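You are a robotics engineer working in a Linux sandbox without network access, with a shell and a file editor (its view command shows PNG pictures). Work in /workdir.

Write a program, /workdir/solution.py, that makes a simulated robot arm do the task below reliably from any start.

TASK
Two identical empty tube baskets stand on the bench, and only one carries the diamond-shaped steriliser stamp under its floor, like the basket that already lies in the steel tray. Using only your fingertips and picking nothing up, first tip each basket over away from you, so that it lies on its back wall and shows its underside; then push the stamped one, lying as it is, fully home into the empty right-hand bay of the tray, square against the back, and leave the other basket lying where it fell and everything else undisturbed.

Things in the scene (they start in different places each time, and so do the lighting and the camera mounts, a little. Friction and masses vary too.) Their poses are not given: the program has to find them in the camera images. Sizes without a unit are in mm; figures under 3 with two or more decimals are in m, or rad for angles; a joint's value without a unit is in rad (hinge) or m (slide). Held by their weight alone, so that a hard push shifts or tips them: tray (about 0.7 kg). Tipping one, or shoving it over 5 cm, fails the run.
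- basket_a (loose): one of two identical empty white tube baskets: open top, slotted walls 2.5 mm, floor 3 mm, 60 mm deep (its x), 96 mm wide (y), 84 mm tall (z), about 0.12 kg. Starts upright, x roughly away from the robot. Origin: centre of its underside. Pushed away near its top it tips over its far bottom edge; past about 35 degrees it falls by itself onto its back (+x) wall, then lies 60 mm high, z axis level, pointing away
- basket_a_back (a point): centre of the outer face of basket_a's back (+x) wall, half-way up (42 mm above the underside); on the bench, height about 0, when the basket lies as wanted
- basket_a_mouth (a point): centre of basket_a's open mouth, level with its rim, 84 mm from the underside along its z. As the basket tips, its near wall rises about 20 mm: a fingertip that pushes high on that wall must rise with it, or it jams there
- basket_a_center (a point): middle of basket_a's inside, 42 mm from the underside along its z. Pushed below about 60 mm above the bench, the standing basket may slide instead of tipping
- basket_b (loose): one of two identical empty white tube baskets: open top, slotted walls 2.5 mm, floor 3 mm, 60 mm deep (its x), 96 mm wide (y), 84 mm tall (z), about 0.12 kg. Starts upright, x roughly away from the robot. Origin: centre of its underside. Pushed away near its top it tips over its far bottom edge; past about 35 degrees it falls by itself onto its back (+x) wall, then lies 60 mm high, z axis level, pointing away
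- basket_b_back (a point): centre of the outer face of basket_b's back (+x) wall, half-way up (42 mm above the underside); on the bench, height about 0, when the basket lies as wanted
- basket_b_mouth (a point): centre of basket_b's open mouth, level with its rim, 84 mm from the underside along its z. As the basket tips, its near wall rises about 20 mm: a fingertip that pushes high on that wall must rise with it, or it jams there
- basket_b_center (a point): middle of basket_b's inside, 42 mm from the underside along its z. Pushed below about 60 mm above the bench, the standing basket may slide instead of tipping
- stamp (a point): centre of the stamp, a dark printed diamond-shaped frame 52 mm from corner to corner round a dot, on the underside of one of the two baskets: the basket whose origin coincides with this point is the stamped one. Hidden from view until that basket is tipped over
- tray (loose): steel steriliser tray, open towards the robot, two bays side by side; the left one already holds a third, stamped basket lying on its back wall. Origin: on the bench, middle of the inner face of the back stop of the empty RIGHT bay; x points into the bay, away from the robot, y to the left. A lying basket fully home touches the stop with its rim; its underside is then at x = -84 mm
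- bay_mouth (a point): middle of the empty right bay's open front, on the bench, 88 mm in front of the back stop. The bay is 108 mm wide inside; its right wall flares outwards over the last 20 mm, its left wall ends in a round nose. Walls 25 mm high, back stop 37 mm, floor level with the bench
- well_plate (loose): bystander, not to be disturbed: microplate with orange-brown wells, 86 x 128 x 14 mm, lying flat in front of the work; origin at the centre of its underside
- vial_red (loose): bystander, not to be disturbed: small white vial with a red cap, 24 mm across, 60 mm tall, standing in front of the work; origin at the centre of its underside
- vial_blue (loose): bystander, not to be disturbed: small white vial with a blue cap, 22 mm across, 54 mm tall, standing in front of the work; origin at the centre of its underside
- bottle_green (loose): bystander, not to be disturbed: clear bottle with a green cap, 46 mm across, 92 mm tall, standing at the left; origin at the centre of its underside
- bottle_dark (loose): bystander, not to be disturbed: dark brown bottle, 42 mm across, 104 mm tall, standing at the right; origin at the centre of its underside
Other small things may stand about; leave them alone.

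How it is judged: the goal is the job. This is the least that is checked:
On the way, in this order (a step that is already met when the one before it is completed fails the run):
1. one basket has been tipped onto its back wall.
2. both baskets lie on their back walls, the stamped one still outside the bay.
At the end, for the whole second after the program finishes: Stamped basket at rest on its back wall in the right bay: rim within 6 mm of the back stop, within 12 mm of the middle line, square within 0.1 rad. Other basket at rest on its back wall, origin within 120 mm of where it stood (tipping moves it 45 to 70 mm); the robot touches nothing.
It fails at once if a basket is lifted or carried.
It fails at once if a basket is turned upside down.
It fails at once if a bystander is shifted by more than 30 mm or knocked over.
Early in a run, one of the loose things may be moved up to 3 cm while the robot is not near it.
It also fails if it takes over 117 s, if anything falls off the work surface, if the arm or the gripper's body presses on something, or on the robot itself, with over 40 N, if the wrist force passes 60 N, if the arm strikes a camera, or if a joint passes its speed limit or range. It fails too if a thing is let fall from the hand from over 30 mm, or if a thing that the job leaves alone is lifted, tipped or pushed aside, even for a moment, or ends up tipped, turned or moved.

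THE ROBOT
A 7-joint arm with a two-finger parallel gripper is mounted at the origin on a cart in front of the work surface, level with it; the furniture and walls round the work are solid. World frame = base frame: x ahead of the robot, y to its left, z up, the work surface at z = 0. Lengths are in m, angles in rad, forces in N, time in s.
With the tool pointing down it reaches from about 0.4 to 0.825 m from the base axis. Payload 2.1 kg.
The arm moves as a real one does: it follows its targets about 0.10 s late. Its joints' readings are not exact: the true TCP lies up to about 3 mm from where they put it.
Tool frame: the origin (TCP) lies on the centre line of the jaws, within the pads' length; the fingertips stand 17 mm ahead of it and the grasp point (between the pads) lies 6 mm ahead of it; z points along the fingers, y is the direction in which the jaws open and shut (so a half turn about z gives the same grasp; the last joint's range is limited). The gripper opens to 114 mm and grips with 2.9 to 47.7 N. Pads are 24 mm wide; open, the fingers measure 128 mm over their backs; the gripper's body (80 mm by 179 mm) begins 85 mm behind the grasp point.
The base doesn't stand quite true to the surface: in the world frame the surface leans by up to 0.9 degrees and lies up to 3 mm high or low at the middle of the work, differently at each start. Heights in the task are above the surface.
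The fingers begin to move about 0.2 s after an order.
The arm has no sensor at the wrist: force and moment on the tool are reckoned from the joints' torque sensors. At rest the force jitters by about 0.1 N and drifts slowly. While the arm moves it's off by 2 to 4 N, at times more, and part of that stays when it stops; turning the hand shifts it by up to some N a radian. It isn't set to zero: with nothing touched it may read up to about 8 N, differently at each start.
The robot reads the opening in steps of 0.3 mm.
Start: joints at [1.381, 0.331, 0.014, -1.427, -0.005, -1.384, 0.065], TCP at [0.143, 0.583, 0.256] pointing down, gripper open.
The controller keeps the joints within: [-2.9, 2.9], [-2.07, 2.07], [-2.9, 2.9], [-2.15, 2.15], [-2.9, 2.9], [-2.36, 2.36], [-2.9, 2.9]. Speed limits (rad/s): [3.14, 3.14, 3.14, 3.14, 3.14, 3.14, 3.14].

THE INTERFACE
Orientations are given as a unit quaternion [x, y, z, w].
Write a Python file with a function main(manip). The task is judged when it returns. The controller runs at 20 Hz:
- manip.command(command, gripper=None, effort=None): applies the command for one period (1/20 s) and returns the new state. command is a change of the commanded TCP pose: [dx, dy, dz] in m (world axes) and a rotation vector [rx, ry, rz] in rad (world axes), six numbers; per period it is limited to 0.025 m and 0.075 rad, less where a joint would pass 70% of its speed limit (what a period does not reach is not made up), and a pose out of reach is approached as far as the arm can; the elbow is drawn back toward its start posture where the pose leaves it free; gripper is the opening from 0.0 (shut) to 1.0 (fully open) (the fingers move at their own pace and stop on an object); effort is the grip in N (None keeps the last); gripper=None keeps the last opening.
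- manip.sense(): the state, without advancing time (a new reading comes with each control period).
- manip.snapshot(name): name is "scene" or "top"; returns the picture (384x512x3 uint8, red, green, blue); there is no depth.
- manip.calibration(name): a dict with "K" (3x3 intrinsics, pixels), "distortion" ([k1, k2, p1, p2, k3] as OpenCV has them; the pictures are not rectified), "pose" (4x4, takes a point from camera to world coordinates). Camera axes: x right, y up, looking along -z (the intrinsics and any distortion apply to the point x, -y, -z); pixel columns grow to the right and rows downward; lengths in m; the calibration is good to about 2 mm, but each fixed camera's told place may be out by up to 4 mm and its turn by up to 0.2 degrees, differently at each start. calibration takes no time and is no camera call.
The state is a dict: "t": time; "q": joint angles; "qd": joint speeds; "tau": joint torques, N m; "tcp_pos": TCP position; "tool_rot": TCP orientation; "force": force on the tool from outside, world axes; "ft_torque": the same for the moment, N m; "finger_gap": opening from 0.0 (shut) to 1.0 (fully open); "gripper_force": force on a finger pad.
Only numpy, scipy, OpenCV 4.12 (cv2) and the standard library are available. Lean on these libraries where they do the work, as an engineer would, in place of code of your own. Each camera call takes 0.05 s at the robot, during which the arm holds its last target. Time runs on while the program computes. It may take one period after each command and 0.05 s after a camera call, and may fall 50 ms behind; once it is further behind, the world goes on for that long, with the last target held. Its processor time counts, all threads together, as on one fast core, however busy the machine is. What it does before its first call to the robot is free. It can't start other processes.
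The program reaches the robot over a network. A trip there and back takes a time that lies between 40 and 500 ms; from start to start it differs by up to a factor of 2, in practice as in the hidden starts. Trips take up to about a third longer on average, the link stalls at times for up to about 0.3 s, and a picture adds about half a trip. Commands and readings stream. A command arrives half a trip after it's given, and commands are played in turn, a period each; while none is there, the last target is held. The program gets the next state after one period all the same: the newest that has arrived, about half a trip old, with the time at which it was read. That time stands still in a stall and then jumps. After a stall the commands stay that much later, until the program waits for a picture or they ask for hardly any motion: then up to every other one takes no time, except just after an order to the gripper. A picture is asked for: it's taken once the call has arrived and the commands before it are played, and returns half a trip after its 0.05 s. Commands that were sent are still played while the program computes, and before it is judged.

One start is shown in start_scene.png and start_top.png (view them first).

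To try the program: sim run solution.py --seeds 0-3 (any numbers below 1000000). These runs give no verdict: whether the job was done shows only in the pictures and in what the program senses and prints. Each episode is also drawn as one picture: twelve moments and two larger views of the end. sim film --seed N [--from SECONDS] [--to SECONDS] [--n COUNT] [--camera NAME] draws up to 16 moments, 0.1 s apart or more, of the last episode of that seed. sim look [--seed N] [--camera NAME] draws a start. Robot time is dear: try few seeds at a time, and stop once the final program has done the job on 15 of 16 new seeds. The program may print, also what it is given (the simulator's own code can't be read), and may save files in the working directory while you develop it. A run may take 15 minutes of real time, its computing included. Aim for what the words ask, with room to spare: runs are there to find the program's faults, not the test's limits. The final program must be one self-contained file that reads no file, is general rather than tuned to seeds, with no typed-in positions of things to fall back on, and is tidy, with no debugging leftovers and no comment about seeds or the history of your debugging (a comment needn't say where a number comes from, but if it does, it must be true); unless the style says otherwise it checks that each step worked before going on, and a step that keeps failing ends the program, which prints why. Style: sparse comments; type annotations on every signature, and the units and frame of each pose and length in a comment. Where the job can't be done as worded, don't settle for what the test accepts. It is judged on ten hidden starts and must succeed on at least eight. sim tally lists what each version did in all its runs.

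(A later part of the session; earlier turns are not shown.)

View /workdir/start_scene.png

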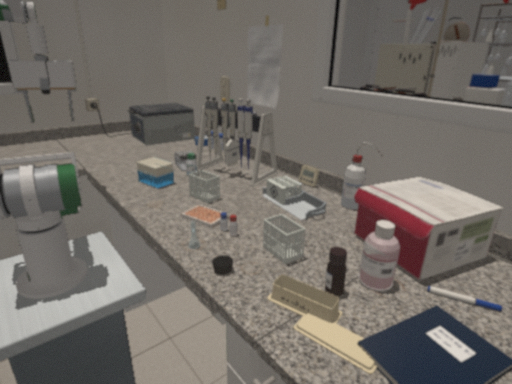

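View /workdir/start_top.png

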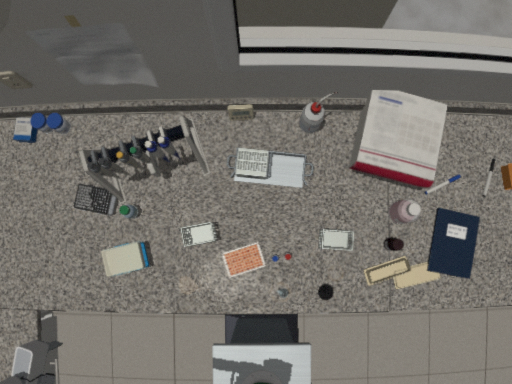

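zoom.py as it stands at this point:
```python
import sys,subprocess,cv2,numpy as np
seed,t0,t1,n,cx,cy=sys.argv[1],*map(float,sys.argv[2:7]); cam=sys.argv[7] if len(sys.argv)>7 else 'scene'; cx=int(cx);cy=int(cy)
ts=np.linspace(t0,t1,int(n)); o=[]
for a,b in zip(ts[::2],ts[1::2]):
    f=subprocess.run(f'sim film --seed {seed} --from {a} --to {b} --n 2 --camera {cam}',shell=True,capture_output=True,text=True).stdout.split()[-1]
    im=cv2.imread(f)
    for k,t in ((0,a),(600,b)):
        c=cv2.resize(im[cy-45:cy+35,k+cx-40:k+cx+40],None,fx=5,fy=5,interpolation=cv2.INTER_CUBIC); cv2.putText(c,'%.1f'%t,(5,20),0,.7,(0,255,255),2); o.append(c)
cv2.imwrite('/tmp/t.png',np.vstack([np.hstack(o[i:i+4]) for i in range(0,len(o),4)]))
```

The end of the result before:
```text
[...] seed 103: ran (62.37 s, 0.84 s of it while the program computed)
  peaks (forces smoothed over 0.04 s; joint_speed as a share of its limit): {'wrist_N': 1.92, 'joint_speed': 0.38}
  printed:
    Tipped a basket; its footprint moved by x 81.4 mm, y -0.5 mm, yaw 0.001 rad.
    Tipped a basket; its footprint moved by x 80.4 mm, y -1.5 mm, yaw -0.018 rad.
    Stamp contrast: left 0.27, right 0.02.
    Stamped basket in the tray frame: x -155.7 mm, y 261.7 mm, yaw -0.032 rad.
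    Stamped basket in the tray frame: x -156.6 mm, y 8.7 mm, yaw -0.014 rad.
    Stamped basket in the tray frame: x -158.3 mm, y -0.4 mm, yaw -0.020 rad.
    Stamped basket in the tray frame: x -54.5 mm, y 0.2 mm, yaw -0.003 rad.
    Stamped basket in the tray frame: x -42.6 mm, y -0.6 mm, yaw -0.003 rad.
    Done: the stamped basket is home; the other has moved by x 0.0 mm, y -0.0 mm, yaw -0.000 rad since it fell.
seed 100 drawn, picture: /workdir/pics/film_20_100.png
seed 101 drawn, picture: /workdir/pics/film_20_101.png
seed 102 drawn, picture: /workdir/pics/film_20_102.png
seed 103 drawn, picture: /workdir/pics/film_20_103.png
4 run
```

```bash
cd /workdir; cat > chk.py <<'E'
import sys,subprocess,cv2,numpy as np,glob,os
rows=[]
for seed in sys.argv[1:]:
    end=cv2.imread(max(glob.glob(f'pics/film_*_{seed}.png'),key=os.path.getmtime))[-450:]
    f=subprocess.run(f'sim film --seed {seed} --from 0 --to 11 --n 2 --camera top',shell=True,capture_output=True,text=True).stdout.split()[-1]
    im=cv2.imread(f); a=im[:,:600]; b=end[:,:600]
    c=lambda x:cv2.resize(x[140:350,140:480],None,fx=1.8,fy=1.8,interpolation=cv2.INTER_CUBIC)
    s=cv2.resize(end[170:310,600+190:600+417],(612,378),interpolation=cv2.INTER_CUBIC)
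    r=np.hstack([c(b),c(cv2.convertScaleAbs(cv2.absdiff(a,b),alpha=3)),s]); cv2.putText(r,seed,(5,25),0,.9,(0,255,255),2); rows.append(r)
cv2.imwrite('/tmp/t.png',np.vstack(rows))
E
python3 chk.py 100 101 102 103
```

View /tmp/t.png

```bash
cd /workdir; cat solution.py
```

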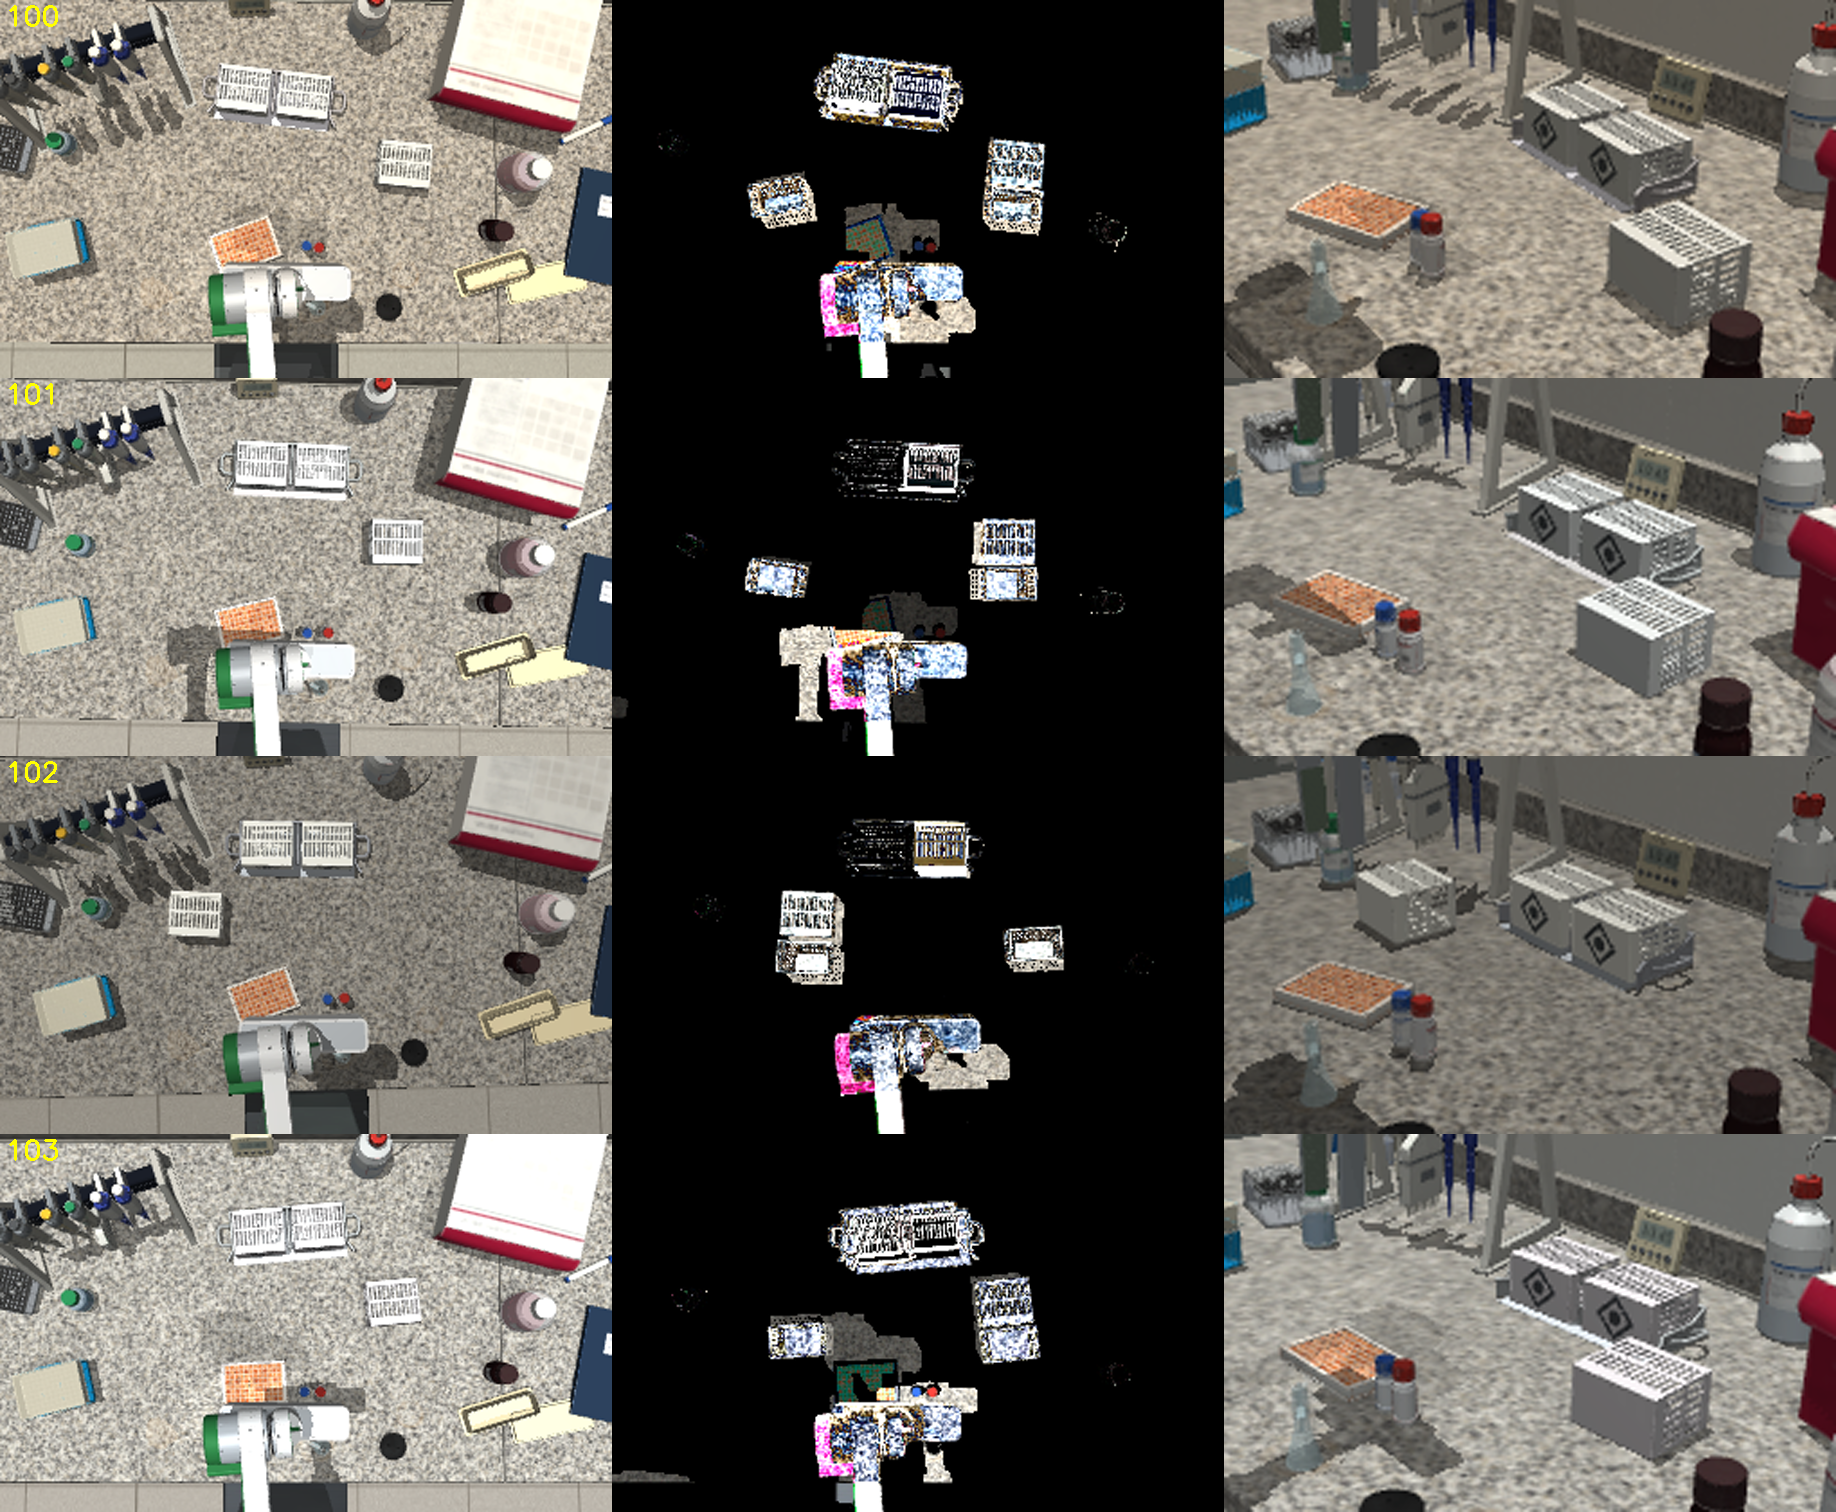

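```text
"""Tip two tube baskets onto their backs and push the stamped one home into the tray.

Lengths are in m and angles in rad. A planar pose is [x, y, yaw], in the world frame unless a
comment says otherwise; heights are above the bench. A basket's pose is the middle of its
footprint, with x pointing away from the robot. The tray's pose is the middle of the right bay's
back stop, with x pointing into the bay.
"""
from dataclasses import dataclass
from typing import Any

import cv2
import numpy as np
from scipy.optimize import minimize
from scipy.spatial.transform import Rotation

Array = np.ndarray

DEPTH, WIDTH, HEIGHT = 0.060, 0.096, 0.084  # m, standing basket along its x, y, z
TWIN_IN_TRAY = np.array([-0.0427, 0.112, 0.0])  # pose of the left bay's basket, tray frame
WORK_CENTRE, WORK_SPAN = np.array([0.63, 0.0, 0.0]), (0.21, 0.32)  # area searched: middle, +-(x, y)


class TaskError(Exception):
    """A step failed for good."""


def turn(yaw: float) -> Array:
    return np.array([[np.cos(yaw), -np.sin(yaw)], [np.sin(yaw), np.cos(yaw)]])


def compose(frame: Array, local: Any) -> Array:
    """Planar pose `local`, given in `frame`, expressed in that frame's parent."""
    return np.r_[frame[:2] + turn(frame[2]) @ local[:2], frame[2] + local[2]]


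def relative(frame: Array, pose: Array) -> Array:
    """Planar pose `pose` expressed in `frame`; both are given in the same parent."""
    return np.r_[turn(-frame[2]) @ (pose[:2] - frame[:2]), pose[2] - frame[2]]


def place(pose: Array, points: Array) -> Array:
    """Points (..., 3) of a thing at a planar pose, from its own frame to the world, m."""
    return np.concatenate([points[..., :2] @ turn(pose[2]).T + pose[:2], points[..., 2:]], axis=-1)


# ---------------------------------------------------------------- vision

MAX_COLOUR = 0.07  # chromaticity distance from the picture's median; rules out the well plate
STAMP_CONTRAST = 0.07


@dataclass
class Model:
    """Lines along which a thing is brighter on one side than on the other."""
    bright: Array  # (lines, samples, 3), m, in the thing's frame
    dark: Array
    min_score: float


def edge(start: tuple, end: tuple, z: float, to_dark: tuple) -> Array:
    """Bright and dark samples astride a level line; mm in the thing's frame in, m out."""
    line = np.linspace([*start, z], [*end, z], 14)
    step = np.array([*to_dark, 0.0])
    return np.stack([line - step, line + step]) / 1000


def standing_edges() -> Array:
    """Both flanks of the thin bright rim, each side in two halves."""
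    x, y, z, flank = 28.75, 46.75, 84.0, 2.2  # mm, basket frame
    edges = []
    for side in (-1, 1):
        for half in (-1, 1):
            for off in (-flank, flank):
                edges.append(edge((side * x + off, half * 2), (side * x + off, half * 43), z, (off, 0)))
                edges.append(edge((half * 2, side * y + off), (half * 25, side * y + off), z, (0, off)))
    return np.stack(edges, axis=1)


def lying_edges() -> Array:
    """Outline of the upturned wall and the borders of its two rows of slots."""
    z = 60.0  # mm, like the rest, in the basket frame
    borders = ((42, 2), (33, -2), (6.2, 2), (1.2, -2), (-26.4, 2), (-42, -2))
    edges = []
    for side in (-1, 1):
        edges += [edge((x, side * 2), (x, side * 44), z, (off, 0)) for x, off in borders]
        edges += [edge((x0, side * 48), (x1, side * 48), z, (0, side * 2))
                  for x0, x1 in ((-40, -28), (-26, 32), (35, 40))]
    return np.stack(edges, axis=1)


def tray_edges() -> Array:
    """The left bay's basket, the bright floor's front edge and the dark back stop."""
    edges = [edge((-99, y), (-99, y + 50), 0, (-2, 0)) for y in (-52, 3, 58, 113)]  # mm, tray frame
    edges += [edge((0, y), (0, y + 45), 0, (2, 0)) for y in (-47, 2)]
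    return np.concatenate([place(TWIN_IN_TRAY, lying_edges()), np.stack(edges, axis=1)], axis=1)


STANDING = Model(*standing_edges(), min_score=1.1)
LYING = Model(*lying_edges(), min_score=1.5)
TRAY = Model(*tray_edges(), min_score=1.5)


def merit(contrast: Array) -> Array:
    """Mean over lines (axis 0), compressed so that a few strong edges cannot carry a match."""
    return np.arcsinh(contrast / 0.04).mean(axis=0)


class View:
    """A calibrated picture: its brightest colour channel, relative to the median."""

    def __init__(self, picture: Array, calibration: dict) -> None:
        grey = picture.max(axis=2).astype(np.float32)
        self.grey = grey / np.median(grey)
        smooth = cv2.blur(picture.astype(np.float32), (7, 7)) + 1
        hue = smooth / smooth.sum(axis=2, keepdims=True)
        self.colourfulness = np.linalg.norm(hue - np.median(hue[::4, ::4], axis=(0, 1)), axis=2)
        self.calibration = calibration

    def sample(self, points: Array, layer: Array | None = None) -> Array:
        """Grey level, or another layer, where the world points (rows, columns, 3; m) appear."""
        pose, k = self.calibration["pose"], self.calibration["K"]
        k1, k2, p1, p2, k3 = self.calibration["distortion"]
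        local = (points - pose[:3, 3]) @ pose[:3, :3]
        x, y = -local[..., 0] / local[..., 2], local[..., 1] / local[..., 2]
        r2 = x * x + y * y
        radial = 1 + r2 * (k1 + r2 * (k2 + r2 * k3))
        u = k[0, 0] * (x * radial + 2 * p1 * x * y + p2 * (r2 + 2 * x * x)) + k[0, 2]
        v = k[1, 1] * (y * radial + 2 * p2 * x * y + p1 * (r2 + 2 * y * y)) + k[1, 2]
        return cv2.remap(self.grey if layer is None else layer, np.float32(u), np.float32(v), cv2.INTER_CUBIC)

    def score(self, model: Model, pose: Array) -> float:
        contrast = self.sample(place(pose, model.bright)) - self.sample(place(pose, model.dark))
        return float(merit(contrast.mean(axis=1)))

    def refine(self, model: Model, pose: Array) -> tuple[Array, float]:
        scale = np.array([0.001, 0.001, 0.02])  # m, m, rad
        fit = minimize(lambda d: -self.score(model, pose + d * scale), np.zeros(3), method="Nelder-Mead",
                       options={"initial_simplex": np.eye(4, 3), "xatol": 0.05, "fatol": 1e-3})
        return pose + fit.x * scale, -fit.fun

    def search(self, model: Model, centre: Array, span: tuple[float, float]) -> tuple[Array, float]:
        """Best colourless match (pose, score) within +-span (x, y; m) and +-0.4 rad of a pose."""
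        cell = 0.002  # m
        points = np.stack([model.bright, model.dark], axis=1)[:, :, ::2]
        pad = int(np.linalg.norm(points[..., :2], axis=-1).max() / cell) + 2
        half = (np.array(span) / cell).astype(int)
        rows, columns = 2 * half + 1
        indices = np.indices((rows + 2 * pad, columns + 2 * pad)).transpose(1, 2, 0)
        grid = centre[:2] + (indices - half - pad) * cell
        planes = {z: self.sample(np.insert(grid, 2, z, axis=2)) for z in np.unique(points[..., 2])}
        yaws = centre[2] + np.linspace(-0.4, 0.4, 21)
        scores = np.empty((len(yaws), rows, columns))
        for score, yaw in zip(scores, yaws):
            cells = np.rint(points[..., :2] @ turn(yaw).T / cell).astype(int) + pad
            contrast = np.zeros((len(points), rows, columns), np.float32)
            for total, (bright, dark), z in zip(contrast, cells, points[:, 0, 0, 2]):
                for (i, j), (m, n) in zip(bright, dark):
                    total += planes[z][i:i + rows, j:j + columns]
                    total -= planes[z][m:m + rows, n:n + columns]
            score[:] = merit(contrast / points.shape[2])
        places = grid[pad:-pad, pad:-pad]
        scores[:, self.sample(np.insert(places, 2, 0.0, axis=2), self.colourfulness) > MAX_COLOUR] = -np.inf
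        k, i, j = np.unravel_index(scores.argmax(), scores.shape)
        return self.refine(model, np.r_[places[i, j], yaws[k]])

    def find(self, model: Model, name: str, centre: Array, span: tuple[float, float]) -> Array:
        pose, score = self.search(model, centre, span)
        if score < model.min_score:
            raise TaskError(f"cannot see the {name} (match {score:.2f})")
        return pose

    def stamp_contrast(self, basket: Array) -> float:
        """How much darker a diamond on a lying basket's underside is than all four corners, 0..1."""
        along = np.linspace(0.1, 0.9, 5)
        quadrants = np.array([[1, 1], [1, -1], [-1, 1], [-1, -1]])[:, None]
        frame = quadrants * np.c_[along, 1 - along] * 0.021  # m, (y, z) from the underside's middle
        blank = quadrants * np.c_[0.038 - 0.014 * along, 0.023 * along]
        face = np.insert(np.concatenate([frame, blank]) + [0, DEPTH / 2], 0, -HEIGHT / 2, axis=2)
        points = place(basket, face)
        best = 0.0
        for dx in np.linspace(-0.016, 0.016, 17):  # m, disagreement between the two cameras
            for dz in np.linspace(-0.010, 0.010, 11):
                dark, bright = self.sample(points + [dx, 0, dz]).mean(axis=1).reshape(2, 4)
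                best = max(best, float(np.min(1 - dark / bright)))
        return best


# ---------------------------------------------------------------- arm

PERIOD = 0.05  # s
TIP_AHEAD = 0.017  # m, fingertips beyond the TCP
HALF_FINGER = 0.012  # m, TCP to the fingers' pushing edge
FULL_GAP = 0.114  # m
MAX_FORCE = 20.0  # N, change in the estimated force that counts as a collision
TRAVEL_SPEED, APPROACH_SPEED = 0.28, 0.12  # m/s
TURN_SPEED = 1.1  # rad/s
TRAVEL_HEIGHT = 0.115  # m, fingertips
LOOKOUT = np.array([0.40, 0.0, 0.20, 0.0])  # hand pose that leaves both cameras a clear view


class Arm:
    """Streams hand poses [x, y, fingertip height, yaw] (world frame, m and rad), fingers down."""

    def __init__(self, manip: Any) -> None:
        self.manip = manip
        self.state = manip.sense()
        self.hand = self.measured()
        self.offset = np.zeros(2)  # m, world: where the arm finds a thing minus where it is seen

    def measured(self) -> Array:
        heading = Rotation.from_quat(self.state["tool_rot"]).apply([1, 0, 0])
        return np.r_[self.state["tcp_pos"] - [0, 0, TIP_AHEAD], np.arctan2(heading[1], heading[0])]

    def hand_at(self, seen: Array, height: float) -> Array:
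        """Hand pose for a planar pose as the top camera sees it."""
        return np.r_[seen[:2] + self.offset, height, seen[2]]

    def follow(self, path: Any, speed: float, guarded: bool = True) -> None:
        """Run through hand poses from the present one, easing in and out; peak speed in m/s."""
        knots = np.vstack([self.hand, path])
        steps = np.diff(knots, axis=0)
        spans = np.maximum(np.linalg.norm(steps[:, :3], axis=1) / speed, np.abs(steps[:, 3]) / TURN_SPEED)
        clock = np.r_[0, np.cumsum(spans)]
        ramp = np.sin(np.linspace(0, np.pi / 2, 6 + int(speed * 15))[1:-1]) ** 2
        cruise = np.ones(max(0, int(np.ceil(clock[-1] / PERIOD - 2 * ramp.sum()))))
        pace = np.r_[ramp, cruise, ramp[::-1]]
        free_force = self.state["force"]
        for t in clock[-1] * np.cumsum(pace) / pace.sum():
            target = np.array([np.interp(t, clock, column) for column in knots.T])
            step = target - self.hand
            self.state = self.manip.command([*step[:3], 0.0, 0.0, step[3]])
            self.hand = target
            if guarded and np.linalg.norm(self.state["force"] - free_force) > MAX_FORCE:
                back = 0.03 * step[:3] / (np.linalg.norm(step[:3]) + 1e-9)
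                self.follow([self.hand - np.r_[back, 0]], APPROACH_SPEED, guarded=False)
                raise TaskError("the hand ran into something")

    def hold(self, seconds: float) -> None:
        for _ in range(round(seconds / PERIOD)):
            self.state = self.manip.command([0.0] * 6)

    def lift(self) -> None:
        if self.hand[2] < TRAVEL_HEIGHT:
            self.follow([np.r_[self.hand[:2], TRAVEL_HEIGHT, self.hand[3]]], TRAVEL_SPEED)

    def reach(self, hand: Array, gap: float) -> None:
        """Set the finger gap (m), cross over to a hand pose and come straight down to it."""
        self.state = self.manip.command([0.0] * 6, gripper=gap / FULL_GAP)
        self.follow([np.r_[hand[:2], TRAVEL_HEIGHT, hand[3]]], TRAVEL_SPEED)
        self.follow([hand], APPROACH_SPEED)

    def look(self, hand: Array = LOOKOUT) -> View:
        """Come to rest at a hand pose and take a picture from the top."""
        self.lift()
        self.follow([hand], TRAVEL_SPEED)
        self.hold(0.35)
        view = self.picture("top")
        self.state = self.manip.sense()
        if np.abs(self.state["qd"]).max() < 0.03 and np.abs(self.measured() - self.hand).max() < 0.03:
            self.hand = self.measured()
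        return view

    def picture(self, camera: str) -> View:
        return View(self.manip.snapshot(camera), self.manip.calibration(camera))


# ---------------------------------------------------------------- task

CROSS_SPEED, PUSH_SPEED, SEAT_SPEED = 0.07, 0.05, 0.025  # m/s
STANDOFF = 0.014  # m, fingers to basket when they come down
# Pushed slowly, a basket slides on a slippery bench; met at speed, it starts to turn instead.
TIP_STROKES = ((0.069, 0.28), (0.065, 0.35), (0.071, 0.35))  # contact height m, speed m/s
RUN_UP, TIP_GAP = 0.034, 0.036  # m
FALL = np.array([0.084, 0.0, 0.0])  # pose of a tipped basket in the frame it had standing
# x of the lying basket's middle in the tray frame, m
LANE_X = -0.158  # crossing in front of the tray
GATE_X = -0.140  # rim just short of the bay's mouth
NEAR_X = -0.054  # last look before the back stop
HOME_X = -HEIGHT / 2
LANE_MARGIN = 0.012  # m, wanted between the two baskets as one passes the other
LAST_PUSH_TIME = 100.0  # s
MAX_DRIFT = 0.25  # sideways travel per unit of push that two fingertips can impose
MAX_CURVATURE = 6.0  # rad/m, likewise for turning


@dataclass
class Face:
    """A wall to push on."""
    heading: float  # rad, direction of the push in the basket frame
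    distance: float  # m, from the basket's middle
    height: float  # m, fingertips
    gap: float  # m, between the fingers


UNDERSIDE = Face(0.0, HEIGHT / 2, 0.025, 0.056)
# Side walls are pushed high so that the gripper's body passes over the clutter beside the work.
LEFT_SIDE = Face(-np.pi / 2, WIDTH / 2, 0.040, 0.052)
RIGHT_SIDE = Face(np.pi / 2, WIDTH / 2, 0.046, 0.052)
STANDING_LEFT_SIDE = Face(-np.pi / 2, WIDTH / 2, 0.025, 0.022)


def describe(pose: Array) -> str:
    return f"x {pose[0] * 1000:.1f} mm, y {pose[1] * 1000:.1f} mm, yaw {pose[2]:.3f} rad"


def push(arm: Arm, face: Face, route: list[Array], speed: float) -> None:
    """Push a basket along a route of planar poses (world) that starts where it is now."""
    # At a side wall the hand faces away from the basket, so its rear bracket rides over the basket.
    hand_yaw = -face.heading

    def hand(basket: Array, clearance: float) -> Array:
        behind = turn(face.heading) @ [-face.distance - HALF_FINGER - clearance, 0]
        return arm.hand_at(compose(basket, [*behind, hand_yaw]), face.height)

    arm.reach(hand(route[0], STANDOFF), face.gap)
    arm.follow([hand(pose, 0.0) for pose in route], speed)
    arm.hold(0.3)
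    arm.follow([hand(route[-1], 0.010)], APPROACH_SPEED)


def steer(start: Array, goal: Array, face: Face) -> list[Array]:
    """Poses (tray frame) of a two-finger push that ends level with the goal, closing in on it."""
    step, settle = 0.001, 0.008  # m
    ahead, aside = turn(face.heading).T
    route = [start]
    while (remaining := (goal - route[-1])[:2] @ ahead) > 1e-4:
        pose = route[-1]
        error = goal - pose
        length = min(step, remaining)
        drift = np.clip(error[:2] @ aside / settle + error[2], -MAX_DRIFT, MAX_DRIFT)
        curvature = np.clip(error[2] / settle, -MAX_CURVATURE, MAX_CURVATURE)
        route.append(compose(pose, length * np.r_[ahead + drift * aside, curvature]))
    return route


def tipping_path(arm: Arm, basket: Array, height: float) -> list[Array]:
    """Hand poses that carry a point `height` m up the near wall over the far bottom edge."""
    angles = np.linspace(np.arctan2(height, DEPTH), np.pi / 2, 12)
    radii = np.hypot(DEPTH, height) + np.linspace(0, 0.003, 12)  # widening, so as not to drag the wall down
    tips = [(-DEPTH - RUN_UP, height - 0.95 * RUN_UP),  # m, (x, z) from that edge
            *zip(-radii * np.cos(angles), radii * np.sin(angles)), (0.018, radii[-1])]
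    return [arm.hand_at(compose(basket, [x + DEPTH / 2 - HALF_FINGER, 0, 0]), z) for x, z in tips]


def inspect_standing(arm: Arm, basket: Array) -> Array:
    """Pose of a standing basket, measured afresh with the hand already next to it."""
    for _ in range(3):
        view = arm.look(np.r_[basket[0] - 0.10, basket[1], TRAVEL_HEIGHT, 0.0])
        expected, basket = basket, view.find(STANDING, "standing basket", basket * [1, 1, 0], (0.04, 0.04))
        if np.linalg.norm((basket - expected)[:2]) < 0.012:
            return basket
    raise TaskError("a standing basket cannot be located steadily")


def tip(arm: Arm, basket: Array) -> Array:
    """Tip a standing basket onto its back wall and return its lying pose."""
    for height, speed in TIP_STROKES:
        basket = inspect_standing(arm, basket)
        path = tipping_path(arm, basket, height)
        arm.reach(path[0], TIP_GAP)
        arm.follow(path[1:], speed)
        view = arm.look()
        lying, lying_score = view.search(LYING, compose(basket, FALL), (0.05, 0.04))
        upright, upright_score = view.search(STANDING, compose(basket, FALL / 2), (0.06, 0.04))
        if lying_score > max(LYING.min_score, upright_score):
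            print(f"Tipped a basket; its footprint moved by {describe(relative(basket, lying))}.")
            return lying
        print("The basket is still standing.")
        basket = upright
    raise TaskError("a basket would not tip over")


def lane_gap(tray: Array, lying: Array) -> float:
    """Room (m) between a basket lying on the right and one lined up with the bay."""
    corners = np.array([[-HEIGHT / 2, WIDTH / 2, 0], [HEIGHT / 2, WIDTH / 2, 0]])
    return float(-WIDTH / 2 - place(relative(tray, lying), corners)[:, 1].max())


def clear_lane(arm: Arm, basket: Array, tray: Array) -> Array:
    """Slide the standing right basket aside if it would fall across the way into the bay."""
    for _ in range(3):
        view = arm.look()
        tray = view.find(TRAY, "tray", tray, (0.04, 0.04))
        basket = view.find(STANDING, "standing basket", basket, (0.04, 0.04))
        shortfall = LANE_MARGIN - lane_gap(tray, compose(basket, FALL))
        if shortfall <= 0:
            return basket
        print("Making room: the right basket would fall across the way into the bay.")
        route = [basket, compose(basket, [0, -shortfall - 0.008, 0])]
        push(arm, STANDING_LEFT_SIDE, route, PUSH_SPEED)
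        basket = route[-1]
    raise TaskError("the right basket would block the way into the bay")


def stamped_index(arm: Arm, baskets: list[Array]) -> int:
    """Which of the lying baskets has the stamp; a shadow is ruled out by moving the arm."""
    for shift in (0.0, -0.08, 0.08):  # m
        if shift:
            arm.look(LOOKOUT + [0, shift, 0.05, 0])
        top, scene = arm.picture("top"), arm.picture("scene")
        contrast = [scene.stamp_contrast(top.find(LYING, "lying basket", basket, (0.035, 0.035)))
                    for basket in baskets]
        if max(contrast) > max(STAMP_CONTRAST, 2.5 * min(contrast)):
            print(f"Stamp contrast: left {contrast[0]:.2f}, right {contrast[1]:.2f}.")
            return int(np.argmax(contrast))
    raise TaskError(f"cannot tell which basket is stamped (contrasts {np.round(contrast, 2)})")


def next_push(pose: Array, right_free: bool) -> tuple[Face, Array, float]:
    """Face, goal pose and speed (m/s) for the basket at `pose`; poses are in the tray frame."""
    x, y, yaw = pose
    if x < GATE_X + 0.012 or abs(y) > 0.02:
        steerable = 0.003 + 0.7 * MAX_DRIFT * max(0.0, GATE_X - x)  # m, by a forward push
        line_up = np.array([LANE_X, 0.004 * np.sign(y) if abs(y) > 0.03 else 0.0, 0])  # long pushes stop short
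        if y > steerable:
            return LEFT_SIDE, line_up, CROSS_SPEED
        if y < -steerable and right_free:
            return RIGHT_SIDE, line_up, CROSS_SPEED
        if x < GATE_X - 0.012 and (abs(y) > 0.003 or abs(yaw) > 0.05):
            return UNDERSIDE, np.array([GATE_X, 0, 0]), PUSH_SPEED
        if abs(y) > 0.016:
            raise TaskError("the stamped basket cannot be lined up with the bay")
    if x < NEAR_X - 0.012:
        return UNDERSIDE, np.array([NEAR_X, 0, 0]), PUSH_SPEED
    return UNDERSIDE, np.array([HOME_X + 0.0007, y, 0]), SEAT_SPEED


def push_home(arm: Arm, basket: Array, tray: Array) -> None:
    """Push, look and correct until the basket lies square against the back stop."""
    view = arm.look()
    tray = view.find(TRAY, "tray", tray, (0.04, 0.04))
    # The pushed basket will hide the empty bay, so the tray is tracked by the basket it holds.
    twin = view.refine(LYING, compose(tray, TWIN_IN_TRAY))[0]
    tray_from_twin = relative(twin, tray)
    right_free = relative(tray, basket)[1] < 0
    direction = np.zeros(2)
    for _ in range(9):
        twin = view.find(LYING, "basket in the left bay", twin, (0.035, 0.035))
        tray = compose(twin, tray_from_twin)
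        seen = view.find(LYING, "stamped basket", basket, (0.035, 0.035))
        arm.offset += direction * np.clip((basket - seen)[:2] @ direction, -0.008, 0.008)
        pose = relative(tray, seen)
        print(f"Stamped basket in the tray frame: {describe(pose)}.")
        if pose[0] > HOME_X - 0.0015 and abs(pose[1]) < 0.009 and abs(pose[2]) < 0.05:
            return
        if arm.state["t"] > LAST_PUSH_TIME:
            break
        face, goal, speed = next_push(pose, right_free)
        route = [compose(tray, waypoint) for waypoint in steer(pose, goal, face)]
        push(arm, face, route, speed)
        basket = route[-1]
        direction = turn(basket[2] + face.heading)[:, 0]
        view = arm.look()
    raise TaskError("the stamped basket did not get home")


def run(arm: Arm) -> None:
    arm.follow([[0.33, 0.36, LOOKOUT[2], arm.hand[3] / 2], LOOKOUT], TRAVEL_SPEED)
    view = arm.look()
    tray = view.find(TRAY, "tray", WORK_CENTRE, WORK_SPAN)
    in_front = np.array([tray[0] - 0.26, WORK_CENTRE[1], 0.0])
    left, right = (view.find(STANDING, "standing basket", in_front + [0, side * WORK_SPAN[1] / 2, 0],
                             (0.10, WORK_SPAN[1] / 2)) for side in (1, -1))
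    left = tip(arm, left)
    if arm.picture("scene").stamp_contrast(left) > STAMP_CONTRAST:
        right = clear_lane(arm, right, tray)
    baskets = [left, tip(arm, right)]
    stamped = stamped_index(arm, baskets)
    push_home(arm, baskets[stamped], tray)
    other = baskets[1 - stamped]
    moved = relative(other, arm.picture("top").find(LYING, "other basket", other, (0.035, 0.035)))
    print(f"Done: the stamped basket is home; the other has moved by {describe(moved)} since it fell.")


def main(manip: Any) -> None:
    arm = Arm(manip)
    try:
        run(arm)
    except TaskError as error:
        print(f"Stopped: {error}.")
        arm.lift()
```

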